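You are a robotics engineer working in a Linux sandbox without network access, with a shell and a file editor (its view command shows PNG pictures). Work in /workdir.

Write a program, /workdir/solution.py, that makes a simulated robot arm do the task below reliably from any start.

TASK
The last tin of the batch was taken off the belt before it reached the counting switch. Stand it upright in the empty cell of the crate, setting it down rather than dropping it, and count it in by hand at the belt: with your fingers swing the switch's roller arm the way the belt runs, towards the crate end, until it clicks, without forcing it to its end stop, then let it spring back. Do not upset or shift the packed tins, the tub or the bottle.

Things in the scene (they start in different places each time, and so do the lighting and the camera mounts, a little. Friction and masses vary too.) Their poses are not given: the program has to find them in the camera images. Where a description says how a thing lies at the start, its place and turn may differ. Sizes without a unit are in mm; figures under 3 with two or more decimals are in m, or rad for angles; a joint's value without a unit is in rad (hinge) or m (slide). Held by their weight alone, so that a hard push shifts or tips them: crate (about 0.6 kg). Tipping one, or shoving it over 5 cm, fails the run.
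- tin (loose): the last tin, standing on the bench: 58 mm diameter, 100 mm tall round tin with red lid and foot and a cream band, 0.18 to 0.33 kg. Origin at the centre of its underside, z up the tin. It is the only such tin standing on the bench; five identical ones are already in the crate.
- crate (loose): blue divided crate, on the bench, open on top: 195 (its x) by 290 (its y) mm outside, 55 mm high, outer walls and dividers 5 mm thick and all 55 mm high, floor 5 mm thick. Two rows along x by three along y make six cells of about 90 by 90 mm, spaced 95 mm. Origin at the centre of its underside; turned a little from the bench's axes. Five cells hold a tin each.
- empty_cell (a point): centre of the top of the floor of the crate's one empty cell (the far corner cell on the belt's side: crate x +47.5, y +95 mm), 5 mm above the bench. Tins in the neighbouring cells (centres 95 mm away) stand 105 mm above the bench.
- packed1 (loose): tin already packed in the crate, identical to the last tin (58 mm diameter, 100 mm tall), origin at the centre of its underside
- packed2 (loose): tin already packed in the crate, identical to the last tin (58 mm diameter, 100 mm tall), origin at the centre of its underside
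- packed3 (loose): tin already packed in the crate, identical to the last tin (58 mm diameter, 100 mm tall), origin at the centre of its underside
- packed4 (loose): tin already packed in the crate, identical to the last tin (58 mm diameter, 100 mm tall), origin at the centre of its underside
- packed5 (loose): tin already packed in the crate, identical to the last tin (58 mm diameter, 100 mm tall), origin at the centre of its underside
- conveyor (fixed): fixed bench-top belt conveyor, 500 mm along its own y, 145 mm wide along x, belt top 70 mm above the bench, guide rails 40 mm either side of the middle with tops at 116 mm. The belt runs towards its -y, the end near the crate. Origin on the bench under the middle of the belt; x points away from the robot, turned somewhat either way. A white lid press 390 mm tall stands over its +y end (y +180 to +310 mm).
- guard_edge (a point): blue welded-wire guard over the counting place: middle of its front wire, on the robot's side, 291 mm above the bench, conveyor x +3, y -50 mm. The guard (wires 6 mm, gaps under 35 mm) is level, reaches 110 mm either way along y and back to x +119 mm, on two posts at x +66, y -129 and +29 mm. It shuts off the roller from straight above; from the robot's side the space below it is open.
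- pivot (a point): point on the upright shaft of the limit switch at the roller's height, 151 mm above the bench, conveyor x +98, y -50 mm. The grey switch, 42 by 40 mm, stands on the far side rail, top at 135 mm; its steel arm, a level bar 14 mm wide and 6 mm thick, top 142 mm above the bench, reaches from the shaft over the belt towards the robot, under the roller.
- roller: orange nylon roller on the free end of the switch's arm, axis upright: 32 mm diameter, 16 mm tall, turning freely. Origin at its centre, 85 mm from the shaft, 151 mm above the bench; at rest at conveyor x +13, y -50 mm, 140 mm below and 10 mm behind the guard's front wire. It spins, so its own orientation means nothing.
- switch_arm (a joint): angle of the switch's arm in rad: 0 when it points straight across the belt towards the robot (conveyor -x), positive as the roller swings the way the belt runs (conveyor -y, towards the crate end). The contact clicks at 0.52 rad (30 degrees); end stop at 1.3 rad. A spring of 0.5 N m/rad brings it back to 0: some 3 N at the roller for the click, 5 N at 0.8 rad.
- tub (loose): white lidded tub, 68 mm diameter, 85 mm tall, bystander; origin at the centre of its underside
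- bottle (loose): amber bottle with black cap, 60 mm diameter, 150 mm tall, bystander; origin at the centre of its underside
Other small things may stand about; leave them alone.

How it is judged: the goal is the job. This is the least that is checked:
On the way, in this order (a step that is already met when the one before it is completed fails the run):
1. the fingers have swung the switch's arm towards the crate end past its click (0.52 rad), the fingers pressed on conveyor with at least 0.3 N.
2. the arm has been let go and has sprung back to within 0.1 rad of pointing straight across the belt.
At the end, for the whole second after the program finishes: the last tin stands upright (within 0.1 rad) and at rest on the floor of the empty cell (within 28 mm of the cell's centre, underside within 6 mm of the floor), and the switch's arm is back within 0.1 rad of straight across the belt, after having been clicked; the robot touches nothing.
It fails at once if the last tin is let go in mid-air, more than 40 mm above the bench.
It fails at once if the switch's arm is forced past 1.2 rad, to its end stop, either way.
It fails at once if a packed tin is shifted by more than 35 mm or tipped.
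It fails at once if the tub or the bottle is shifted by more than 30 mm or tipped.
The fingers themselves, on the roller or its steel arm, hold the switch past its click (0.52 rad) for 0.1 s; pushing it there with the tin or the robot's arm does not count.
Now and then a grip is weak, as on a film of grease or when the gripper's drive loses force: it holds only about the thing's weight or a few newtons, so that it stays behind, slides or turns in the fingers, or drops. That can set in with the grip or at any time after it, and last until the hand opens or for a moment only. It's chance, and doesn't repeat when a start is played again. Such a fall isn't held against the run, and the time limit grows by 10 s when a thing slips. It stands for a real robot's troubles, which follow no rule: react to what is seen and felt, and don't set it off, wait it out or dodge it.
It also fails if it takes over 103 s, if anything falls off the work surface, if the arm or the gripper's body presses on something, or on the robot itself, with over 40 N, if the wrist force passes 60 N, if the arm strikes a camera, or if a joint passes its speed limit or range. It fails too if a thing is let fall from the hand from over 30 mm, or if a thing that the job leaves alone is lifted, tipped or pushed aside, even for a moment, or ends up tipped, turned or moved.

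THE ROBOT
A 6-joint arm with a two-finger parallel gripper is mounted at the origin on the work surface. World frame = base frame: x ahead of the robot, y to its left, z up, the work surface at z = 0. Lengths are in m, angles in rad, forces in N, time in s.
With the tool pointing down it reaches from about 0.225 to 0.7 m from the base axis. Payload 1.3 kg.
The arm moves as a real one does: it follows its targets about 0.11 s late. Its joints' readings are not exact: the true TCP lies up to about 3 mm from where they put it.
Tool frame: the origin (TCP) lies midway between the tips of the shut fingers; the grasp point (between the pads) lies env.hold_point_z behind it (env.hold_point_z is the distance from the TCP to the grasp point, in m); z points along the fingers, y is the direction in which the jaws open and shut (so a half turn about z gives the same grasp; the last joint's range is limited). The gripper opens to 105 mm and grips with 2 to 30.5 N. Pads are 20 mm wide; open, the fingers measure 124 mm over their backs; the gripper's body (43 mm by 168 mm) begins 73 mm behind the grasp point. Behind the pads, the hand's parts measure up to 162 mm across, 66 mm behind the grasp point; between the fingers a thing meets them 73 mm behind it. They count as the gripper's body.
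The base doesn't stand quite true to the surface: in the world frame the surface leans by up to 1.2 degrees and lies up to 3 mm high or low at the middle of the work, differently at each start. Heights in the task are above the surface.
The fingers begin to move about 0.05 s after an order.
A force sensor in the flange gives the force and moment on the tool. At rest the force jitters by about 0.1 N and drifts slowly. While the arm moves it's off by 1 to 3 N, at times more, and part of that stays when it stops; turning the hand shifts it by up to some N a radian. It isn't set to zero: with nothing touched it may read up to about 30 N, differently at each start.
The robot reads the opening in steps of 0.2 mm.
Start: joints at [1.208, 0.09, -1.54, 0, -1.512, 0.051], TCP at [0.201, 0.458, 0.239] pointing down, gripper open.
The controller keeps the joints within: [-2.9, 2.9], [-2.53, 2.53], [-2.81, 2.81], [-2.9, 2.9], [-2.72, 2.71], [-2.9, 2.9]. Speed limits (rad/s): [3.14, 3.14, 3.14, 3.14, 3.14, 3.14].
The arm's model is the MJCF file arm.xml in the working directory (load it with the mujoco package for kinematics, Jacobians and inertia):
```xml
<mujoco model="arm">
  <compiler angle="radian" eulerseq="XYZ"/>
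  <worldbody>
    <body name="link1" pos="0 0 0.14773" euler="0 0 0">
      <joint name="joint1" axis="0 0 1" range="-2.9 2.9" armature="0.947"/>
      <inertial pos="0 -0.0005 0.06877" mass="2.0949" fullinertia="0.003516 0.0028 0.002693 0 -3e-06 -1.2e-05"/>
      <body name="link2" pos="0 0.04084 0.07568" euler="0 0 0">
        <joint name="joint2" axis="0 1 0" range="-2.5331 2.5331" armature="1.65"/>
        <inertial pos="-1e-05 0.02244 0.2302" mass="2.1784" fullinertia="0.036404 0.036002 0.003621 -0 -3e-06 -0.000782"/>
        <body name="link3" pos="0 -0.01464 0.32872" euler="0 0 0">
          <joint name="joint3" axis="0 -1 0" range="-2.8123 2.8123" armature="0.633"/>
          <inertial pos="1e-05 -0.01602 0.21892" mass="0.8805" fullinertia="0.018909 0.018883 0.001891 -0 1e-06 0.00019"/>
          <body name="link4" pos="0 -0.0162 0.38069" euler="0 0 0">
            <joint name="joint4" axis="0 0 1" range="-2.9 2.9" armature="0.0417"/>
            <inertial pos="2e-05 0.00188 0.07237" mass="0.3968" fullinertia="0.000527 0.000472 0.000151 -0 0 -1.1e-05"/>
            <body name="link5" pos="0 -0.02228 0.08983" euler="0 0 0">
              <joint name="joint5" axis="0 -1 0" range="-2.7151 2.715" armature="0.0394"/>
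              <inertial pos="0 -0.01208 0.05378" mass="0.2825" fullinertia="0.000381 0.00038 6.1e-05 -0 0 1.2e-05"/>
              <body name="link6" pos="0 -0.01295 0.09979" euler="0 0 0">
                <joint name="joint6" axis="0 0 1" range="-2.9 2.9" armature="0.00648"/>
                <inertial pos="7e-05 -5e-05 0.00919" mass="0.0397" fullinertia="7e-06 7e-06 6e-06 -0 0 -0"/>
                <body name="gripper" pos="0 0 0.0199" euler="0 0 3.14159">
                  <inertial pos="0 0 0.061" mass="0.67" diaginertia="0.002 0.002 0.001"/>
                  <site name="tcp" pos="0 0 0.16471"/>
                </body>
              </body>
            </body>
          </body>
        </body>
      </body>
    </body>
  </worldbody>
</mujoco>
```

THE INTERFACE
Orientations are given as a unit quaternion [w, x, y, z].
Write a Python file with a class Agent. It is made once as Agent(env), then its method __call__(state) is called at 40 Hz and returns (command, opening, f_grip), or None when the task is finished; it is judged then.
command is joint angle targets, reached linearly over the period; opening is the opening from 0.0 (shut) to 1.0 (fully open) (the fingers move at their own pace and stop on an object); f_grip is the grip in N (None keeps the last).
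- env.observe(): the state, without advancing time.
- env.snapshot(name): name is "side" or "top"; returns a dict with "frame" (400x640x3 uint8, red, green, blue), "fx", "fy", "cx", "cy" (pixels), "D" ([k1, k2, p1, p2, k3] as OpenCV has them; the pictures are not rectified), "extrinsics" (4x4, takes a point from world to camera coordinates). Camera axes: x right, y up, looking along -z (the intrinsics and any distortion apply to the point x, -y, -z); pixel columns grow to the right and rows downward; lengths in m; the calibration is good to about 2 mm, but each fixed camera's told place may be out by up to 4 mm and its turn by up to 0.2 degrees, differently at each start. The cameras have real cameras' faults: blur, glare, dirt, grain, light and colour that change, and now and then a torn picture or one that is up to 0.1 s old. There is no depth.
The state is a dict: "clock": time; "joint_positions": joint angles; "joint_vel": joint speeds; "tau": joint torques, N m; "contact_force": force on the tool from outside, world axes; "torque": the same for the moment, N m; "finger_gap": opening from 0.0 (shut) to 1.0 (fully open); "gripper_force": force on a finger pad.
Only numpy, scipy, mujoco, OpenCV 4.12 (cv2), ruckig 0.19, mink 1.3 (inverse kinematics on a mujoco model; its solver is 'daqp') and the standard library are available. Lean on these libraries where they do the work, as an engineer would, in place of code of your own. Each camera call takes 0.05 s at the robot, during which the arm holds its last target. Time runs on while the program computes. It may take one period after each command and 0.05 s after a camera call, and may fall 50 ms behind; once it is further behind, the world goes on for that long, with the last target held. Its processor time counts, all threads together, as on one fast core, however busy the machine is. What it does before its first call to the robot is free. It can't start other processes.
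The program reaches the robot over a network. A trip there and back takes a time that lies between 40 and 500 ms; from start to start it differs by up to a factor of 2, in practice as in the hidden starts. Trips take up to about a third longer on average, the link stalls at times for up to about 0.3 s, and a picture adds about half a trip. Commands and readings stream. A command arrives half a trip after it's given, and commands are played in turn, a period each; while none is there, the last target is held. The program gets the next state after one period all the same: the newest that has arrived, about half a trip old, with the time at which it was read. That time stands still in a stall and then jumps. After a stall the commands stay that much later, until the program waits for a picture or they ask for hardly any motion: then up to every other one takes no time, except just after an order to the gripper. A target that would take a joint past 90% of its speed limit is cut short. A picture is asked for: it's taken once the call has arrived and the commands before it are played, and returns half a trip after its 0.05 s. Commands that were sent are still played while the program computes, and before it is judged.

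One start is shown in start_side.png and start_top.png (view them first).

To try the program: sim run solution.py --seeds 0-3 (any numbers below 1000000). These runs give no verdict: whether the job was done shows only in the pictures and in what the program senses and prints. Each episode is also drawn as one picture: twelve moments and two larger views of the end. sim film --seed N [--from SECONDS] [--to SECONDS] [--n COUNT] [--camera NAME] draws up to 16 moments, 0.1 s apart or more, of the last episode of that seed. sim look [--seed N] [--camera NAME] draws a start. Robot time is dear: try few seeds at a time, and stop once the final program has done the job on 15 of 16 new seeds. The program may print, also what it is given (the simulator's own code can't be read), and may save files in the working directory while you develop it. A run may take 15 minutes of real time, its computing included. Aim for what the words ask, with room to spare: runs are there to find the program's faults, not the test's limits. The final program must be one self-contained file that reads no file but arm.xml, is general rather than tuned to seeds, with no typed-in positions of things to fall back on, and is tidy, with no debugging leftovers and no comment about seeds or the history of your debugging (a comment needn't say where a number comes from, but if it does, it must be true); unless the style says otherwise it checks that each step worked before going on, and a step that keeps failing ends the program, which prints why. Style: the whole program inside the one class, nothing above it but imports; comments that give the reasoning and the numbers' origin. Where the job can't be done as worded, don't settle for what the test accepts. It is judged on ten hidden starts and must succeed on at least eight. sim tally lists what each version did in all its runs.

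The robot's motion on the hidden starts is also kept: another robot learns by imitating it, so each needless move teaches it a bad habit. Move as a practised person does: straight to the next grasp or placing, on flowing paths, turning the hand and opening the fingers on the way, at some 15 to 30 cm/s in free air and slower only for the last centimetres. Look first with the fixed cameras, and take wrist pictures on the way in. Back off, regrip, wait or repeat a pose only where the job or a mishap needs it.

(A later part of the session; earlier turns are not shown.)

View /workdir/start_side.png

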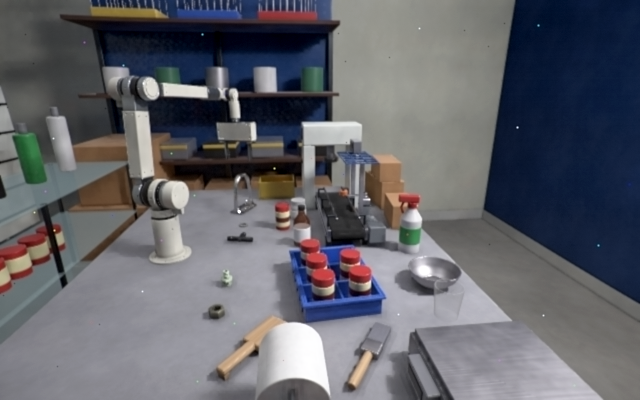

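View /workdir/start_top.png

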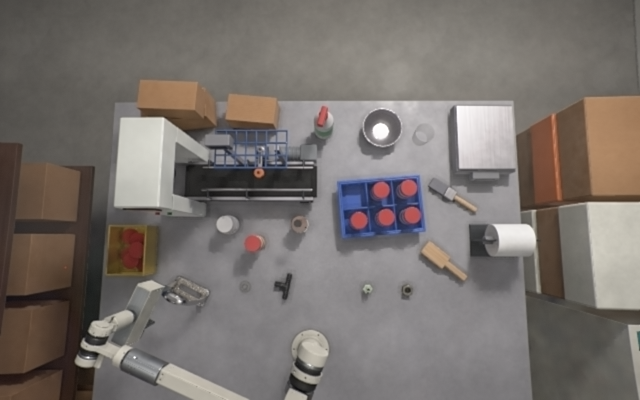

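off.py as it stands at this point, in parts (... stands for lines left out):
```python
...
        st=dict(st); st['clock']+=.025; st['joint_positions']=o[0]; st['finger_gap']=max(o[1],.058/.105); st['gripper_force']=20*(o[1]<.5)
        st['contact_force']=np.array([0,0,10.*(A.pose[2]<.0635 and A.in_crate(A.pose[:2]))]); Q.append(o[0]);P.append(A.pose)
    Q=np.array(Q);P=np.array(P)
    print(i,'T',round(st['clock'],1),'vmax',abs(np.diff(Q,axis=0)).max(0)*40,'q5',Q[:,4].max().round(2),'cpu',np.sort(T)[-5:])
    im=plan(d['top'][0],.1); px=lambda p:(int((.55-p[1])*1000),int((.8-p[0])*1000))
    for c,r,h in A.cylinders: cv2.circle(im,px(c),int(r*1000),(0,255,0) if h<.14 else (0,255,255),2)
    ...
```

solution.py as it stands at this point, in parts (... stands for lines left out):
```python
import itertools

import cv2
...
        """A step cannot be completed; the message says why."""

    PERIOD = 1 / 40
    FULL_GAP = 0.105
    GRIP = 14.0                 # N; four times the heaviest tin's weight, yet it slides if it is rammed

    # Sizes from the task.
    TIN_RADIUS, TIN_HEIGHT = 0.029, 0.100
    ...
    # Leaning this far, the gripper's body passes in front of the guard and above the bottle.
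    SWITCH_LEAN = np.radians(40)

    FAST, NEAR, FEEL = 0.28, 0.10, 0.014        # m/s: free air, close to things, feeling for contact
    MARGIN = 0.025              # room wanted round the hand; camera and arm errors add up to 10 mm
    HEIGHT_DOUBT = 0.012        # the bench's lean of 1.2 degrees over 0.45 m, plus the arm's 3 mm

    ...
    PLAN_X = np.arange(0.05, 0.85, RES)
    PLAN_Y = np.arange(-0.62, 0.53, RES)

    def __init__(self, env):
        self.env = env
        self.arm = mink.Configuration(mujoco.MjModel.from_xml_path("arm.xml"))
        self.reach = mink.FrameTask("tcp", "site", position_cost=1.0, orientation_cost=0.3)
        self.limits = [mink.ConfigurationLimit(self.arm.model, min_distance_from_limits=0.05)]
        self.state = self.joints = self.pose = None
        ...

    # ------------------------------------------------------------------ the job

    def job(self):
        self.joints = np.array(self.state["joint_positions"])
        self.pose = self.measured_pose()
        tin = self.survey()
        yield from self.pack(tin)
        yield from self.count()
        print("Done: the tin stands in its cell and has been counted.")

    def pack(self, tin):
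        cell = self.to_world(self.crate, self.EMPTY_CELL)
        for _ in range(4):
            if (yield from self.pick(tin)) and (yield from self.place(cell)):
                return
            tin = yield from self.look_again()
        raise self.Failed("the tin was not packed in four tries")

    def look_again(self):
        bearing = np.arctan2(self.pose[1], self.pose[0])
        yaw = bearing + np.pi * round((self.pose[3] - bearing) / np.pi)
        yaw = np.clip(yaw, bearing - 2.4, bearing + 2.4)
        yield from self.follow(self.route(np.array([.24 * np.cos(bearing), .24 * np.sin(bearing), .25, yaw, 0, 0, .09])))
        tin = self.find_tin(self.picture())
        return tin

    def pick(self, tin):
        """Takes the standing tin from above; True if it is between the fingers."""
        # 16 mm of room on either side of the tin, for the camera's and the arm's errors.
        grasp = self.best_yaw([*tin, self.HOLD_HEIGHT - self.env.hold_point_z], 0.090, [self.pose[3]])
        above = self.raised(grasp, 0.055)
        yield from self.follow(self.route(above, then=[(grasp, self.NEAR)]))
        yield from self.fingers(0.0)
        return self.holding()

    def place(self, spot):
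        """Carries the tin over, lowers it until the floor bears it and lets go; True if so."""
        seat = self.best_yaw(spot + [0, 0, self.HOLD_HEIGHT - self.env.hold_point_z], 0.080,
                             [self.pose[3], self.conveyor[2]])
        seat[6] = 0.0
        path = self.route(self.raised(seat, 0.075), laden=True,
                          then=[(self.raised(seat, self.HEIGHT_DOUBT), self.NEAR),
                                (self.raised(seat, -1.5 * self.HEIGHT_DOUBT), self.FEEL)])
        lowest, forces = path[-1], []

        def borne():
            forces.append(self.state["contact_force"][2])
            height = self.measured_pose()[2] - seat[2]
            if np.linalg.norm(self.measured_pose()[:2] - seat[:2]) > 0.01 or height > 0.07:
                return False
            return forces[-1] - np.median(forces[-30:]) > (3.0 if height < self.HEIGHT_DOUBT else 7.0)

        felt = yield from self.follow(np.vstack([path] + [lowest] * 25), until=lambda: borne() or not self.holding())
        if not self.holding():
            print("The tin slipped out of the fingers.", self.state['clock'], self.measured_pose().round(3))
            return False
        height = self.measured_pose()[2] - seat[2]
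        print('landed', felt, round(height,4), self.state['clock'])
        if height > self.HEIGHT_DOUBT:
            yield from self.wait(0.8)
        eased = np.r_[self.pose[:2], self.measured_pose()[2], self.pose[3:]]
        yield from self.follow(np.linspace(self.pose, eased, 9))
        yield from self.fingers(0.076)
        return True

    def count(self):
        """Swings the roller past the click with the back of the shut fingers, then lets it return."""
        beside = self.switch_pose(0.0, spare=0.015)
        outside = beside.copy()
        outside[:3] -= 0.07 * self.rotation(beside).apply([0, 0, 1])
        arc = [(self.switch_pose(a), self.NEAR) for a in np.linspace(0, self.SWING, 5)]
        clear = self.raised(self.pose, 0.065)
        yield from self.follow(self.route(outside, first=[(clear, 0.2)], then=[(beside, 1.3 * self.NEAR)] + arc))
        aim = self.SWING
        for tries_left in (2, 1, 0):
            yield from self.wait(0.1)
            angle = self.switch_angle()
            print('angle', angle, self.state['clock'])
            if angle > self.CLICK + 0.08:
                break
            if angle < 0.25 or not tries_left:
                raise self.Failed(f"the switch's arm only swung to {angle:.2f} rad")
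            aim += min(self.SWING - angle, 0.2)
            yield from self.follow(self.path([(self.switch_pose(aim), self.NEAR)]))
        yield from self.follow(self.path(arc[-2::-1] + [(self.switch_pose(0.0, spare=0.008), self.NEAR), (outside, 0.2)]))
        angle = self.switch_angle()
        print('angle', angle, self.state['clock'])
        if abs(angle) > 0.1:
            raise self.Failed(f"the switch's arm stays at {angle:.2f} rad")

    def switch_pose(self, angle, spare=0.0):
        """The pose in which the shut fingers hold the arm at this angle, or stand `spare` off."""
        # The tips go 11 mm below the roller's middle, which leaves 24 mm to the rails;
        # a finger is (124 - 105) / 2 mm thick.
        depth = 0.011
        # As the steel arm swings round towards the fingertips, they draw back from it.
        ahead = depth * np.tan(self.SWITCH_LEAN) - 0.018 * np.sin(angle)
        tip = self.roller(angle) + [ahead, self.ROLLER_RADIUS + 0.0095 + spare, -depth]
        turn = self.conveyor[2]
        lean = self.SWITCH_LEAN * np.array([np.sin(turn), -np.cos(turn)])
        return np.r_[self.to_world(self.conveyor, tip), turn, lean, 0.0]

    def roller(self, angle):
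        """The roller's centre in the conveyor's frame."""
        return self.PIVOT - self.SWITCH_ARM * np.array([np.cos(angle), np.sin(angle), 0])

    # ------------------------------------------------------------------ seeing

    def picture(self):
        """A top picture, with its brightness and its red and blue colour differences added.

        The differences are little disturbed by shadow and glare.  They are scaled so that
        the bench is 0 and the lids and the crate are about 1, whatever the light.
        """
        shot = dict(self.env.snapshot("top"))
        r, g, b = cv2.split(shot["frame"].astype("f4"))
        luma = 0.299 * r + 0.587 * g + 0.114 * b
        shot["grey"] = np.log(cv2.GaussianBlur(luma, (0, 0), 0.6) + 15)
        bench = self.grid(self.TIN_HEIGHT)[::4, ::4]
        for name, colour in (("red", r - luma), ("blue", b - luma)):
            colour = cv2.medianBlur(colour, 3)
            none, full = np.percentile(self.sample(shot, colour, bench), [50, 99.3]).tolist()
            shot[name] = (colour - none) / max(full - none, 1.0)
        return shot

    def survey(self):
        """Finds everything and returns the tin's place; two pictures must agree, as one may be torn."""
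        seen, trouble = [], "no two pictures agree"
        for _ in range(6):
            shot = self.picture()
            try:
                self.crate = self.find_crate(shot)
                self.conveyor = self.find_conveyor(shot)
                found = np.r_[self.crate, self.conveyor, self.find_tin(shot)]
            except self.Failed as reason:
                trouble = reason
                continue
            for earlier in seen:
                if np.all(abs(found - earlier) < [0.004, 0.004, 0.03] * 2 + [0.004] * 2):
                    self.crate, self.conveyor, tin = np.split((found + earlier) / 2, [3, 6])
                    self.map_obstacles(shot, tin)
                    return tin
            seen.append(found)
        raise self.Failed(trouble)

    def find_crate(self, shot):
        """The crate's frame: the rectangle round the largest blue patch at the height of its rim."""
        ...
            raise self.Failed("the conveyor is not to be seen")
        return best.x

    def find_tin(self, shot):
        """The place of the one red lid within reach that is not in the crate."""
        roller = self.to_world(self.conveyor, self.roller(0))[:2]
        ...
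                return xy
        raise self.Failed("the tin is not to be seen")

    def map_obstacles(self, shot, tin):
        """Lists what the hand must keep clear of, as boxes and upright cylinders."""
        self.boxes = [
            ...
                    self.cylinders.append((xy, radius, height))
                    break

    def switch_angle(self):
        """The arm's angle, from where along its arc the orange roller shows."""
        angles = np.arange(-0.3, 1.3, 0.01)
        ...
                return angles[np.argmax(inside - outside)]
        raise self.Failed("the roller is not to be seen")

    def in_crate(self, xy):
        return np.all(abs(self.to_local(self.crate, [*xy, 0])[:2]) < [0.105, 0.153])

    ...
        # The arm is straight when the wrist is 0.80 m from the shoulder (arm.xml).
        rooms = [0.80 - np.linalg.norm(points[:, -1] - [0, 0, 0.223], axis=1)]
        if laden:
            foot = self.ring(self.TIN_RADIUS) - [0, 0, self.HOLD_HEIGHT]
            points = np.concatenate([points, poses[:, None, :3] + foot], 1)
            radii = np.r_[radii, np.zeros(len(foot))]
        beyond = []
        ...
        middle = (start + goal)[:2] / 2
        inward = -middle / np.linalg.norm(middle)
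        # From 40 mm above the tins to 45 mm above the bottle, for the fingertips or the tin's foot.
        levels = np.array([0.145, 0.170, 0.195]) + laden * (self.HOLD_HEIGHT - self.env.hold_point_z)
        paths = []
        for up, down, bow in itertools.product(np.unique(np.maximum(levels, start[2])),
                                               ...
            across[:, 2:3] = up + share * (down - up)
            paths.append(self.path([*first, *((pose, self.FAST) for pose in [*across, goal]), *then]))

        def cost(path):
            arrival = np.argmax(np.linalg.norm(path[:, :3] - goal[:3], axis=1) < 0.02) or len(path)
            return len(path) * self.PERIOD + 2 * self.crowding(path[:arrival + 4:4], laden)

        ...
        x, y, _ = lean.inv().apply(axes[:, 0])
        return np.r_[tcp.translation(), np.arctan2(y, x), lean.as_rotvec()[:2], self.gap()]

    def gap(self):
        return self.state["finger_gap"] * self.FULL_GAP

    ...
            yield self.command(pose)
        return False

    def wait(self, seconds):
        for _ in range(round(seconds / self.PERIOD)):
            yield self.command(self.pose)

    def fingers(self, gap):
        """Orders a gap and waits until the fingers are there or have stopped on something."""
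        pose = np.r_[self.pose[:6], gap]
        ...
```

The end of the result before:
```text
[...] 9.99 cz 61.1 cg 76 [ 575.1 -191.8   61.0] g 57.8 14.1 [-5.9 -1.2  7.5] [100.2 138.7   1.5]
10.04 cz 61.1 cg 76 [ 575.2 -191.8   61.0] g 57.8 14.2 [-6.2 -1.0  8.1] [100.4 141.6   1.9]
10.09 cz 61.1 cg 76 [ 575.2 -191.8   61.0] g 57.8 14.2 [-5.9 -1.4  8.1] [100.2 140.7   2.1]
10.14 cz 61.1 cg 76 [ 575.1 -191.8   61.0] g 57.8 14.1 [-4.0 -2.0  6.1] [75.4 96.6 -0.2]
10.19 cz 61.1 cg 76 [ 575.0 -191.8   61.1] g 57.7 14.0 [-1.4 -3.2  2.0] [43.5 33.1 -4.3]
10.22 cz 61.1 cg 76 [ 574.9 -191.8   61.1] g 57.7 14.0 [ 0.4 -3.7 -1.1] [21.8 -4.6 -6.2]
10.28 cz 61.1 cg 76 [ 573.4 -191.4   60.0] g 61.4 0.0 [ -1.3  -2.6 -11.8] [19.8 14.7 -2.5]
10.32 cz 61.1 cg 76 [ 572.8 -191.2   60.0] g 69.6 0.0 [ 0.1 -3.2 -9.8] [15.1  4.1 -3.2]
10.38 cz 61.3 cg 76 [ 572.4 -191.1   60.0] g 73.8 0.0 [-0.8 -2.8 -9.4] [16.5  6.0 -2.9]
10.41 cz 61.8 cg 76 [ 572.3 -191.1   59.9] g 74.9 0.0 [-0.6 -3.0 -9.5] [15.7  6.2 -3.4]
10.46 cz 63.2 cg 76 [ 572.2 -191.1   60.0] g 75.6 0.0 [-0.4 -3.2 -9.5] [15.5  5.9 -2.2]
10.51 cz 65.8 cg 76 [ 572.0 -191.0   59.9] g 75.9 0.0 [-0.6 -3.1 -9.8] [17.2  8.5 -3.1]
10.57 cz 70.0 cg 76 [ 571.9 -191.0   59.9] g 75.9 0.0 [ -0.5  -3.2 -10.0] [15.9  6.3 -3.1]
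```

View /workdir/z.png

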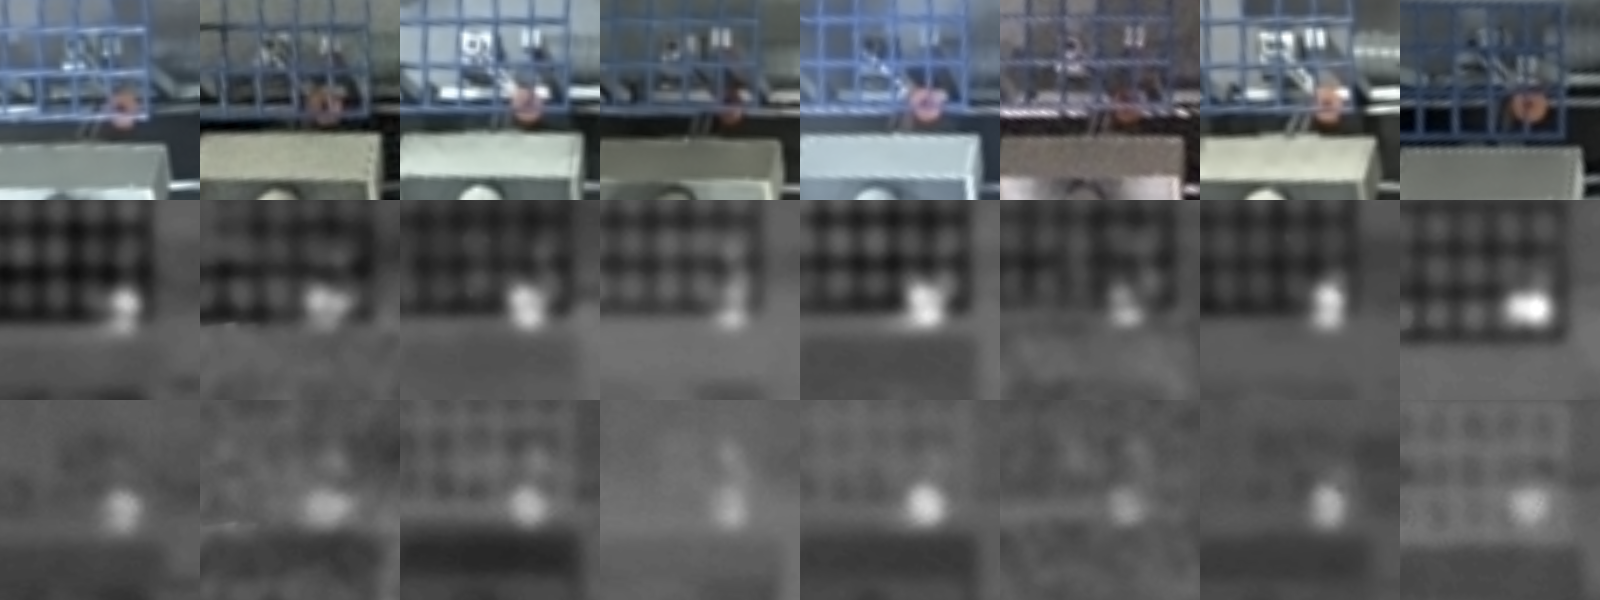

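```bash
cd /workdir; python - <<'E'
s=open('solution.py').read()
a=s.index("    def job(self)"); b=s.index("    def switch_pose(")
s=s[:a]+'''    def job(self):
        self.joints = np.array(self.state["joint_positions"])
        self.pose = self.measured_pose()
        yield from self.pack(self.survey())
        yield from self.count()
        for _ in range(3):
            shot = self.picture()
            angle = self.switch_angle(shot)
            if angle is not None and abs(angle) < 0.1 and self.is_packed(shot):
                print("Done: the tin stands in its cell and has been counted.")
                return
        raise self.Failed("the switch's arm is not seen back at rest" if self.is_packed(shot)
                          else "the tin is not seen standing in its cell")

    def pack(self, tin):
        """Takes the tin to its cell; after a mishap, finds it again and starts over."""
        for _ in range(4):
            if (yield from self.pick(tin)) and (yield from self.place()):
                return
            yield from self.stand_back(tin)
            for _ in range(3):
                shot = self.picture()
                with contextlib.suppress(self.Failed):      # a falling tin may have nudged the crate
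                    self.crate = self.find_crate(shot)
                if self.is_packed(shot):
                    return
                with contextlib.suppress(self.Failed):
                    tin = self.find_tin(shot)
                    break
            else:
                raise self.Failed("the tin has fallen over, or is out of sight or reach")
        raise self.Failed("the tin was not packed in four tries")

    def stand_back(self, tin):
        """Draws the hand in towards the base, out of the camera's view of the tin's way."""
        bearing = np.arctan2(self.pose[1], self.pose[0])
        radius = max(min(np.hypot(*tin), np.hypot(*self.pose[:2])) - 0.17, 0.235)
        back = np.array([radius * np.cos(bearing), radius * np.sin(bearing), 0.22, bearing, 0, 0, self.WIDE_GAP])
        yield from self.follow(self.route(back, first=[self.rise()]))

    def rise(self):
        """The leg that lifts the fingertips straight up clear of the tins."""
        return self.raised(self.pose, max(0.13 - self.pose[2], 0)), 0.2

    def pick(self, tin):
        """Takes the standing tin from above; True if it is firmly between the fingers."""
        grasp = self.best_yaw([*tin, self.hang], self.WIDE_GAP, [self.pose[3]])
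        yield from self.follow(self.route(self.raised(grasp, 0.055), then=[(grasp, self.NEAR)]))
        for _ in range(2):
            if (yield from self.grip()):
                return True
            weak = self.holding()
            print("The grip is weak." if weak else "The fingers missed the tin.")
            yield from self.release(self.WIDE_GAP)
            if not weak:
                break
        return False

    def place(self):
        """Carries the tin over, lowers it and lets go; True if the cell's floor was felt to bear it."""
        narrow_gap = 0.076      # frees the tin and keeps the fingers' backs off its neighbours
        cell = self.to_world(self.crate, self.EMPTY_CELL)
        seat = self.best_yaw(cell + [0, 0, self.hang], narrow_gap, [self.pose[3], self.conveyor[2]])
        seat[6] = 0.0
        path = self.route(self.raised(seat, 0.065), then=self.lowering(seat), laden=True)
        for _ in range(3):
            unloaded = yield from self.lower(path, seat)
            height = self.measured_pose()[2] - seat[2]
            early = height > self.HEIGHT_DOUBT
            if early and self.holding():
                yield from self.wait(self.DELAY)        # the tin may yet be pushed up between the fingers
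            if not self.holding():
                print("The tin slipped out of the fingers.")
                return False
            # The commands have run on past the contact; going back to the true height takes the load off.
            eased = np.r_[self.pose[:2], self.measured_pose()[2], self.pose[3:]]
            if height < 0.038:      # a tin that has slid down lands early, but not 50 mm early as on a wall
                yield from self.follow(np.linspace(self.pose, eased, 9))
                yield from self.release(narrow_gap)
                return unloaded is not None
            print("The tin met a wall of the crate.")
            seat[:2] -= 0.012 * self.side_of_contact(unloaded)
            seat[2] = eased[2] - 0.050
            path = self.path([(self.raised(eased, 0.015), self.NEAR), (self.raised(seat, 0.065), self.SLOW),
                              *self.lowering(seat)])
        raise self.Failed("the tin does not go into its cell")

    def lowering(self, seat):
        """The legs into the cell, feeling for the floor over the heights at which it may be."""
        return [(self.raised(seat, 0.7 * self.HEIGHT_DOUBT), self.SLOW),
                (self.raised(seat, -1.5 * self.HEIGHT_DOUBT), self.FEEL)]

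    def lower(self, path, seat):
        """Follows the path until the tin is borne or lost; if borne, returns the wrench from before."""
        wrenches = [self.wrench()]

        def unloaded():     # the sensor drifts, so only its last 0.75 s count
            return np.median(wrenches[-30:], axis=0)

        def borne():
            wrenches.append(self.wrench())
            offset = self.measured_pose()[:3] - seat[:3]
            least = 3.0 if offset[2] < self.HEIGHT_DOUBT else 7.0       # N; it errs more at speed
            return np.linalg.norm(offset) < 0.07 and wrenches[-1][2] - unloaded()[2] > least

        rest = np.tile(path[-1], (round(self.DELAY / self.PERIOD), 1))
        stopped = yield from self.follow(np.vstack([path, rest]), until=lambda: borne() or not self.holding())
        return unloaded() if stopped else None

    def side_of_contact(self, unloaded):
        """The level direction from the tin's axis to where its foot is borne (moment = lever x force)."""
        force, moment = np.split(self.wrench() - unloaded, 2)
        drop = self.measured_pose()[2] + 0.165 - 0.055      # from the flange to the top of the walls
        side = np.array([-moment[1], moment[0]]) - drop * force[:2]
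        return side / np.linalg.norm(side)

    def count(self):
        """Swings the roller past the click with the back of the shut fingers, then lets it return."""
        beside = self.switch_pose(0.0, spare=0.017)
        outside = beside.copy()
        outside[:3] -= 0.07 * self.rotation(beside).apply([0, 0, 1])
        arc = [(self.switch_pose(a), self.NEAR) for a in np.linspace(0, self.SWING, 5)]
        yield from self.follow(self.route(outside, first=[self.rise()], then=[(beside, 1.3 * self.NEAR), *arc]))
        clicked = yield from self.is_clicked()
        if not clicked:
            yield from self.follow(self.path([(self.switch_pose(self.SWING + 0.2), self.SLOW)]))
            clicked = yield from self.is_clicked()
        # The fingers give way to the spring rather than slip off, so that the arm does not snap back.
        yield from self.follow(self.path([*arc[-2::-1], (self.switch_pose(0.0, spare=0.008), self.NEAR), (outside, 0.2)]))
        if not clicked:
            raise self.Failed("the switch's arm did not swing past its click")

    def is_clicked(self):
        """Holds still for one picture, well over the switch's 0.1 s; True if the arm is clearly past the click."""
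        yield from self.wait(0.1)
        angle = self.switch_angle(self.picture())
        if angle is not None:
            return angle > self.CLICK + 0.08
        # Unseen, the spring can still be felt: a pad reads half of the push, 1.8 N at the click.
        yield from self.wait(0.2)
        return self.state["gripper_force"] > 2.1

'''+s[b:]
a=s.index("    def find_tin("); b=s.index("    def map_obstacles")
s=s[:a]+'''    def find_lids(self, shot):
        """The places of standing tins, the plainest first: red patches of a lid's size that are round."""
        distance, bearing = self.offsets(0.042)
        around = np.stack([distance * np.cos(bearing), distance * np.sin(bearing), 0 * distance], -1)
        for xy in self.peaks(self.discs(shot, "red", self.TIN_HEIGHT, self.TIN_RADIUS), 0.18):
            red = self.sample(shot, shot["red"], around + [*xy, self.TIN_HEIGHT]) * (distance < 0.042)
            narrow, wide = 4 * np.sqrt(np.linalg.eigvalsh(np.cov(around[red > red.max() / 2][:, :2].T)))
            if narrow > 0.046 and wide < 1.3 * narrow:
                yield xy

    def find_tin(self, shot):
        for xy in self.find_lids(shot):
            if self.on_open_bench(xy):
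                return xy
        raise self.Failed("the tin is not to be seen")

    def is_packed(self, shot):
        cell = self.to_world(self.crate, self.EMPTY_CELL)[:2]
        return any(np.linalg.norm(xy - cell) < 0.028 for xy in self.find_lids(shot))

'''+s[b:]
a=s.index("    def switch_angle("); b=s.index("    def in_crate")
s=s[:a]+'''    def switch_angle(self, shot):
        """The arm's angle, from where along its arc the orange roller shows; None if it does not."""
        angles = np.arange(-0.3, 1.3, 0.01)
        tops = self.to_world(self.conveyor, [self.roller(a) + [0, 0, 0.006] for a in angles])[:, None]
        orange = shot["red"] + 0.3 * shot["blue"]       # this mixture is nearly blind to the guard's wires
        inside, outside = (self.sample(shot, orange, tops + self.ring(r)).mean(1) for r in (0.009, 0.028))
        contrast = inside - outside                     # 0.09 for the roller in shadow, 0.03 without it
        return angles[contrast.argmax()] if contrast.max() > 0.055 else None

'''+s[b:]
a=s.index("    def fingers(")
s=s[:a]+'''    def grip(self):
        """Shuts the fingers; True as soon as they press on something of the tin's width."""
        shut = np.r_[self.pose[:6], 0.0]
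        return (yield from self.wait(2 * self.DELAY, shut,
                                     lambda: self.holding() and self.state["gripper_force"] > 0.6 * self.GRIP))

    def release(self, gap):
        opened = np.r_[self.pose[:6], gap]
        if not (yield from self.wait(4 * self.DELAY, opened, lambda: self.gap() > gap - 0.012)):
            raise self.Failed("the fingers do not open")
'''
s=s.replace('''    def wait(self, seconds):
        for _ in range(round(seconds / self.PERIOD)):
            yield self.command(self.pose)
''','''    def wait(self, seconds, pose=None, until=lambda: False):
        """Holds a pose for a time; returns True early if `until` comes true."""
        for _ in range(round(seconds / self.PERIOD)):
            yield self.command(self.pose if pose is None else pose)
            if until():
                return True
        return False
''')
s=s.replace('''    def gap(self):''','''    def wrench(self):
        return np.r_[self.state["contact_force"], self.state["torque"]]

    def gap(self):''')
s=s.replace("import itertools","import contextlib\nimport itertools")
s=s.replace("    FAST, NEAR, FEEL = 0.28, 0.10, 0.014        # m/s: free air, close to things, feeling for contact\n","""    # m/s: in free air, close to things, inside the cell, feeling for its floor.
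    FAST, NEAR, SLOW, FEEL = 0.28, 0.10, 0.05, 0.014
    DELAY = 0.8                 # s; covers a command's way out, the arm's lag and the reading's way back
""")
s=s.replace("    FULL_GAP = 0.105\n","    FULL_GAP = 0.105\n    WIDE_GAP = 0.090            # 16 mm of room on either side of the tin\n")
s=s.replace("        self.env = env\n","        self.env = env\n        self.hang = self.HOLD_HEIGHT - env.hold_point_z     # from the TCP down to the held tin's foot\n")
s=s.replace("laden * (self.HOLD_HEIGHT - self.env.hold_point_z)","laden * self.hang")
s=s.replace("- [0, 0, self.HOLD_HEIGHT]\n","- [0, 0, self.hang + 0.012]       # with some slack for sliding\n")
s=s.replace("        def cost(path):\n","        def cost(path):     # past the goal the hand is meant to be close to things\n")
s=s.replace("    def __init__(self, env):","    def __init__(self, env):")
open('solution.py','w').write(s)
t=open('tail.py').read()
t+='''    def switch_angle(s,shot):
        a=super().switch_angle(shot); print('angle',a and round(a,2),end='; '); return a
    def lower(s,path,seat):
        r=yield from super().lower(path,seat); print('stop at',((s.measured_pose()-seat)[:3]*1e3).round(),'t %.1f'%s.state['clock'],r is not None,end='; '); return r
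'''
open('tail.py','w').write(t)
o=open('off.py').read().replace("Q=[];P=[]","A.is_packed=lambda s:True; Q=[];P=[]").replace(".0635",".0655").replace("print(i,'T'","s=A.picture(); tin=A.find_tin(s); print(i,len(list(A.find_lids(s))),A.discs(s,'red',.1,.029)[round((tin[0]-.05)/.002),round((tin[1]+.62)/.002)].round(2),len(A.cylinders),'T'")
open('off.py','w').write(o)
E
for k in 0 12 24; do python off.py $k | grep -v Done; cp z.png z$k.png; done
```

View /workdir/z12.png

View /workdir/z24.png

```text
0 7 0.51 7 T 12.9 vmax [0.72  0.588 0.636 0.738 0.58  1.38 ] q5 -0.44 cpu [0.003 0.006 0.03  0.059 0.28 ]
1 6 0.67 7 T 14.0 vmax [0.687 0.689 0.738 0.583 0.6   1.277] q5 -0.7 cpu [0.003 0.003 0.033 0.073 0.258]
2 7 0.66 7 T 12.9 vmax [0.692 0.619 0.695 0.936 0.607 1.76 ] q5 -0.53 cpu [0.003 0.004 0.026 0.066 0.26 ]
3 6 0.62 7 T 12.8 vmax [0.671 0.775 0.97  0.899 0.69  1.622] q5 -0.46 cpu [0.003 0.003 0.027 0.067 0.265]
4 6 0.68 7 T 12.8 vmax [0.687 0.465 0.498 0.764 0.589 1.536] q5 -0.53 cpu [0.003 0.004 0.03  0.056 0.264]
5 6 0.47 7 T 12.7 vmax [0.651 0.528 0.592 0.843 0.588 1.479] q5 -0.46 cpu [0.002 0.003 0.027 0.073 0.242]
6 7 0.62 7 T 12.9 vmax [0.666 0.914 1.222 0.523 0.766 1.105] q5 -0.45 cpu [0.003 0.004 0.026 0.068 0.258]
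7 6 0.67 7 T 12.4 vmax [0.652 0.448 0.503 0.806 0.583 1.66 ] q5 -0.6 cpu [0.002 0.003 0.027 0.057 0.247]
8 7 0.6 7 T 13.3 vmax [0.915 0.933 1.04  0.711 0.612 1.803] q5 -0.78 cpu [0.002 0.003 0.029 0.078 0.259]
9 6 0.36 7 T 12.7 vmax [0.723 0.627 0.635 0.669 0.612 1.747] q5 -0.74 cpu [0.002 0.003 0.027 0.069 0.253]
10 7 0.59 7 T 12.6 vmax [0.733 0.673 0.687 0.887 0.577 2.015] q5 -0.63 cpu [0.003 0.003 0.025 0.071 0.252]
11 6 0.72 7 T 12.5 vmax [0.697 0.756 0.893 0.924 0.695 1.712] q5 -0.45 cpu [0.002 0.003 0.024 0.065 0.242]
12 7 0.61 7 T 12.7 vmax [0.878 0.711 0.65  0.725 0.591 1.87 ] q5 -0.83 cpu [0.002 0.006 0.025 0.073 0.299]
13 6 0.69 7 T 13.0 vmax [0.76  0.931 1.238 0.785 0.694 1.471] q5 -0.62 cpu [0.002 0.003 0.027 0.058 0.243]
14 6 0.54 7 T 13.1 vmax [0.749 0.844 0.979 0.883 0.61  2.053] q5 -0.63 cpu [0.002 0.003 0.025 0.074 0.221]
15 9 0.75 7 T 13.1 vmax [0.608 0.523 0.598 0.804 0.585 1.537] q5 -0.55 cpu [0.003 0.003 0.027 0.067 0.246]
16 7 0.68 7 T 12.6 vmax [0.768 0.815 0.894 0.896 0.632 1.884] q5 -0.63 cpu [0.003 0.004 0.024 0.066 0.244]
17 6 0.73 7 T 12.6 vmax [0.69  0.476 0.523 0.867 0.627 1.708] q5 -0.47 cpu [0.003 0.003 0.025 0.056 0.239]
18 6 0.69 7 T 12.9 vmax [0.656 0.871 1.113 0.831 0.69  1.682] q5 -0.62 cpu [0.003 0.003 0.026 0.066 0.23 ]
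19 7 0.84 7 T 13.0 vmax [0.655 0.479 0.475 0.83  0.61  1.648] q5 -0.53 cpu [0.003 0.004 0.027 0.061 0.245]
20 6 0.74 7 T 12.9 vmax [0.692 0.643 0.718 0.878 0.63  1.926] q5 -0.52 cpu [0.003 0.003 0.027 0.064 0.256]
21 7 0.67 7 T 13.6 vmax [0.717 0.904 1.177 0.572 0.613 1.44 ] q5 -0.86 cpu [0.003 0.003 0.03  0.061 0.251]
22 6 0.65 7 T 13.0 vmax [0.639 0.451 0.447 0.868 0.582 1.849] q5 -0.49 cpu [0.003 0.003 0.025 0.071 0.238]
23 7 0.67 7 T 12.7 vmax [0.677 0.671 0.728 0.91  0.637 1.821] q5 -0.49 cpu [0.003 0.003 0.025 0.062 0.243]
24 6 0.39 7 T 12.9 vmax [0.76  0.764 0.876 0.895 0.634 1.646] q5 -0.45 cpu [0.003 0.006 0.026 0.073 0.301]
25 7 0.62 7 T 12.6 vmax [0.704 0.502 0.537 0.731 0.636 1.663] q5 -0.73 cpu [0.003 0.004 0.028 0.068 0.261]
26 6 0.66 7 T 12.5 vmax [0.641 0.548 0.618 0.912 0.602 1.646] q5 -0.55 cpu [0.003 0.003 0.026 0.068 0.246]
27 6 0.62 7 T 13.0 vmax [0.66  0.48  0.549 0.743 0.629 1.33 ] q5 -0.45 cpu [0.003 0.004 0.028 0.072 0.251]
28 6 0.64 7 T 13.2 vmax [0.626 0.624 0.753 0.79  0.583 1.535] q5 -0.46 cpu [0.003 0.004 0.028 0.074 0.248]
29 6 0.68 7 T 12.8 vmax [0.679 0.5   0.621 0.663 0.62  1.276] q5 -0.44 cpu [0.003 0.003 0.027 0.068 0.258]
30 6 0.76 7 T 12.9 vmax [0.712 0.739 0.917 0.879 0.613 1.61 ] q5 -0.49 cpu [0.003 0.004 0.028 0.059 0.249]
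31 6 0.69 7 T 12.8 vmax [0.668 0.823 1.059 0.722 0.633 1.391] q5 -0.45 cpu [0.003 0.004 0.028 0.068 0.248]
32 6 0.35 7 T 13.8 vmax [0.966 1.093 1.462 0.745 0.671 1.089] q5 -0.92 cpu [0.003 0.003 0.029 0.08  0.232]
33 7 0.71 7 T 12.8 vmax [0.658 0.558 0.601 0.943 0.617 1.9  ] q5 -0.5 cpu [0.003 0.003 0.025 0.07  0.265]
34 6 0.62 7 T 12.1 vmax [0.643 0.515 0.613 0.943 0.636 1.974] q5 -0.54 cpu [0.003 0.003 0.025 0.063 0.246]
35 7 0.72 7 T 12.7 vmax [0.715 0.929 1.246 0.538 0.729 1.124] q5 -0.45 cpu [0.003 0.003 0.026 0.061 0.263]
```

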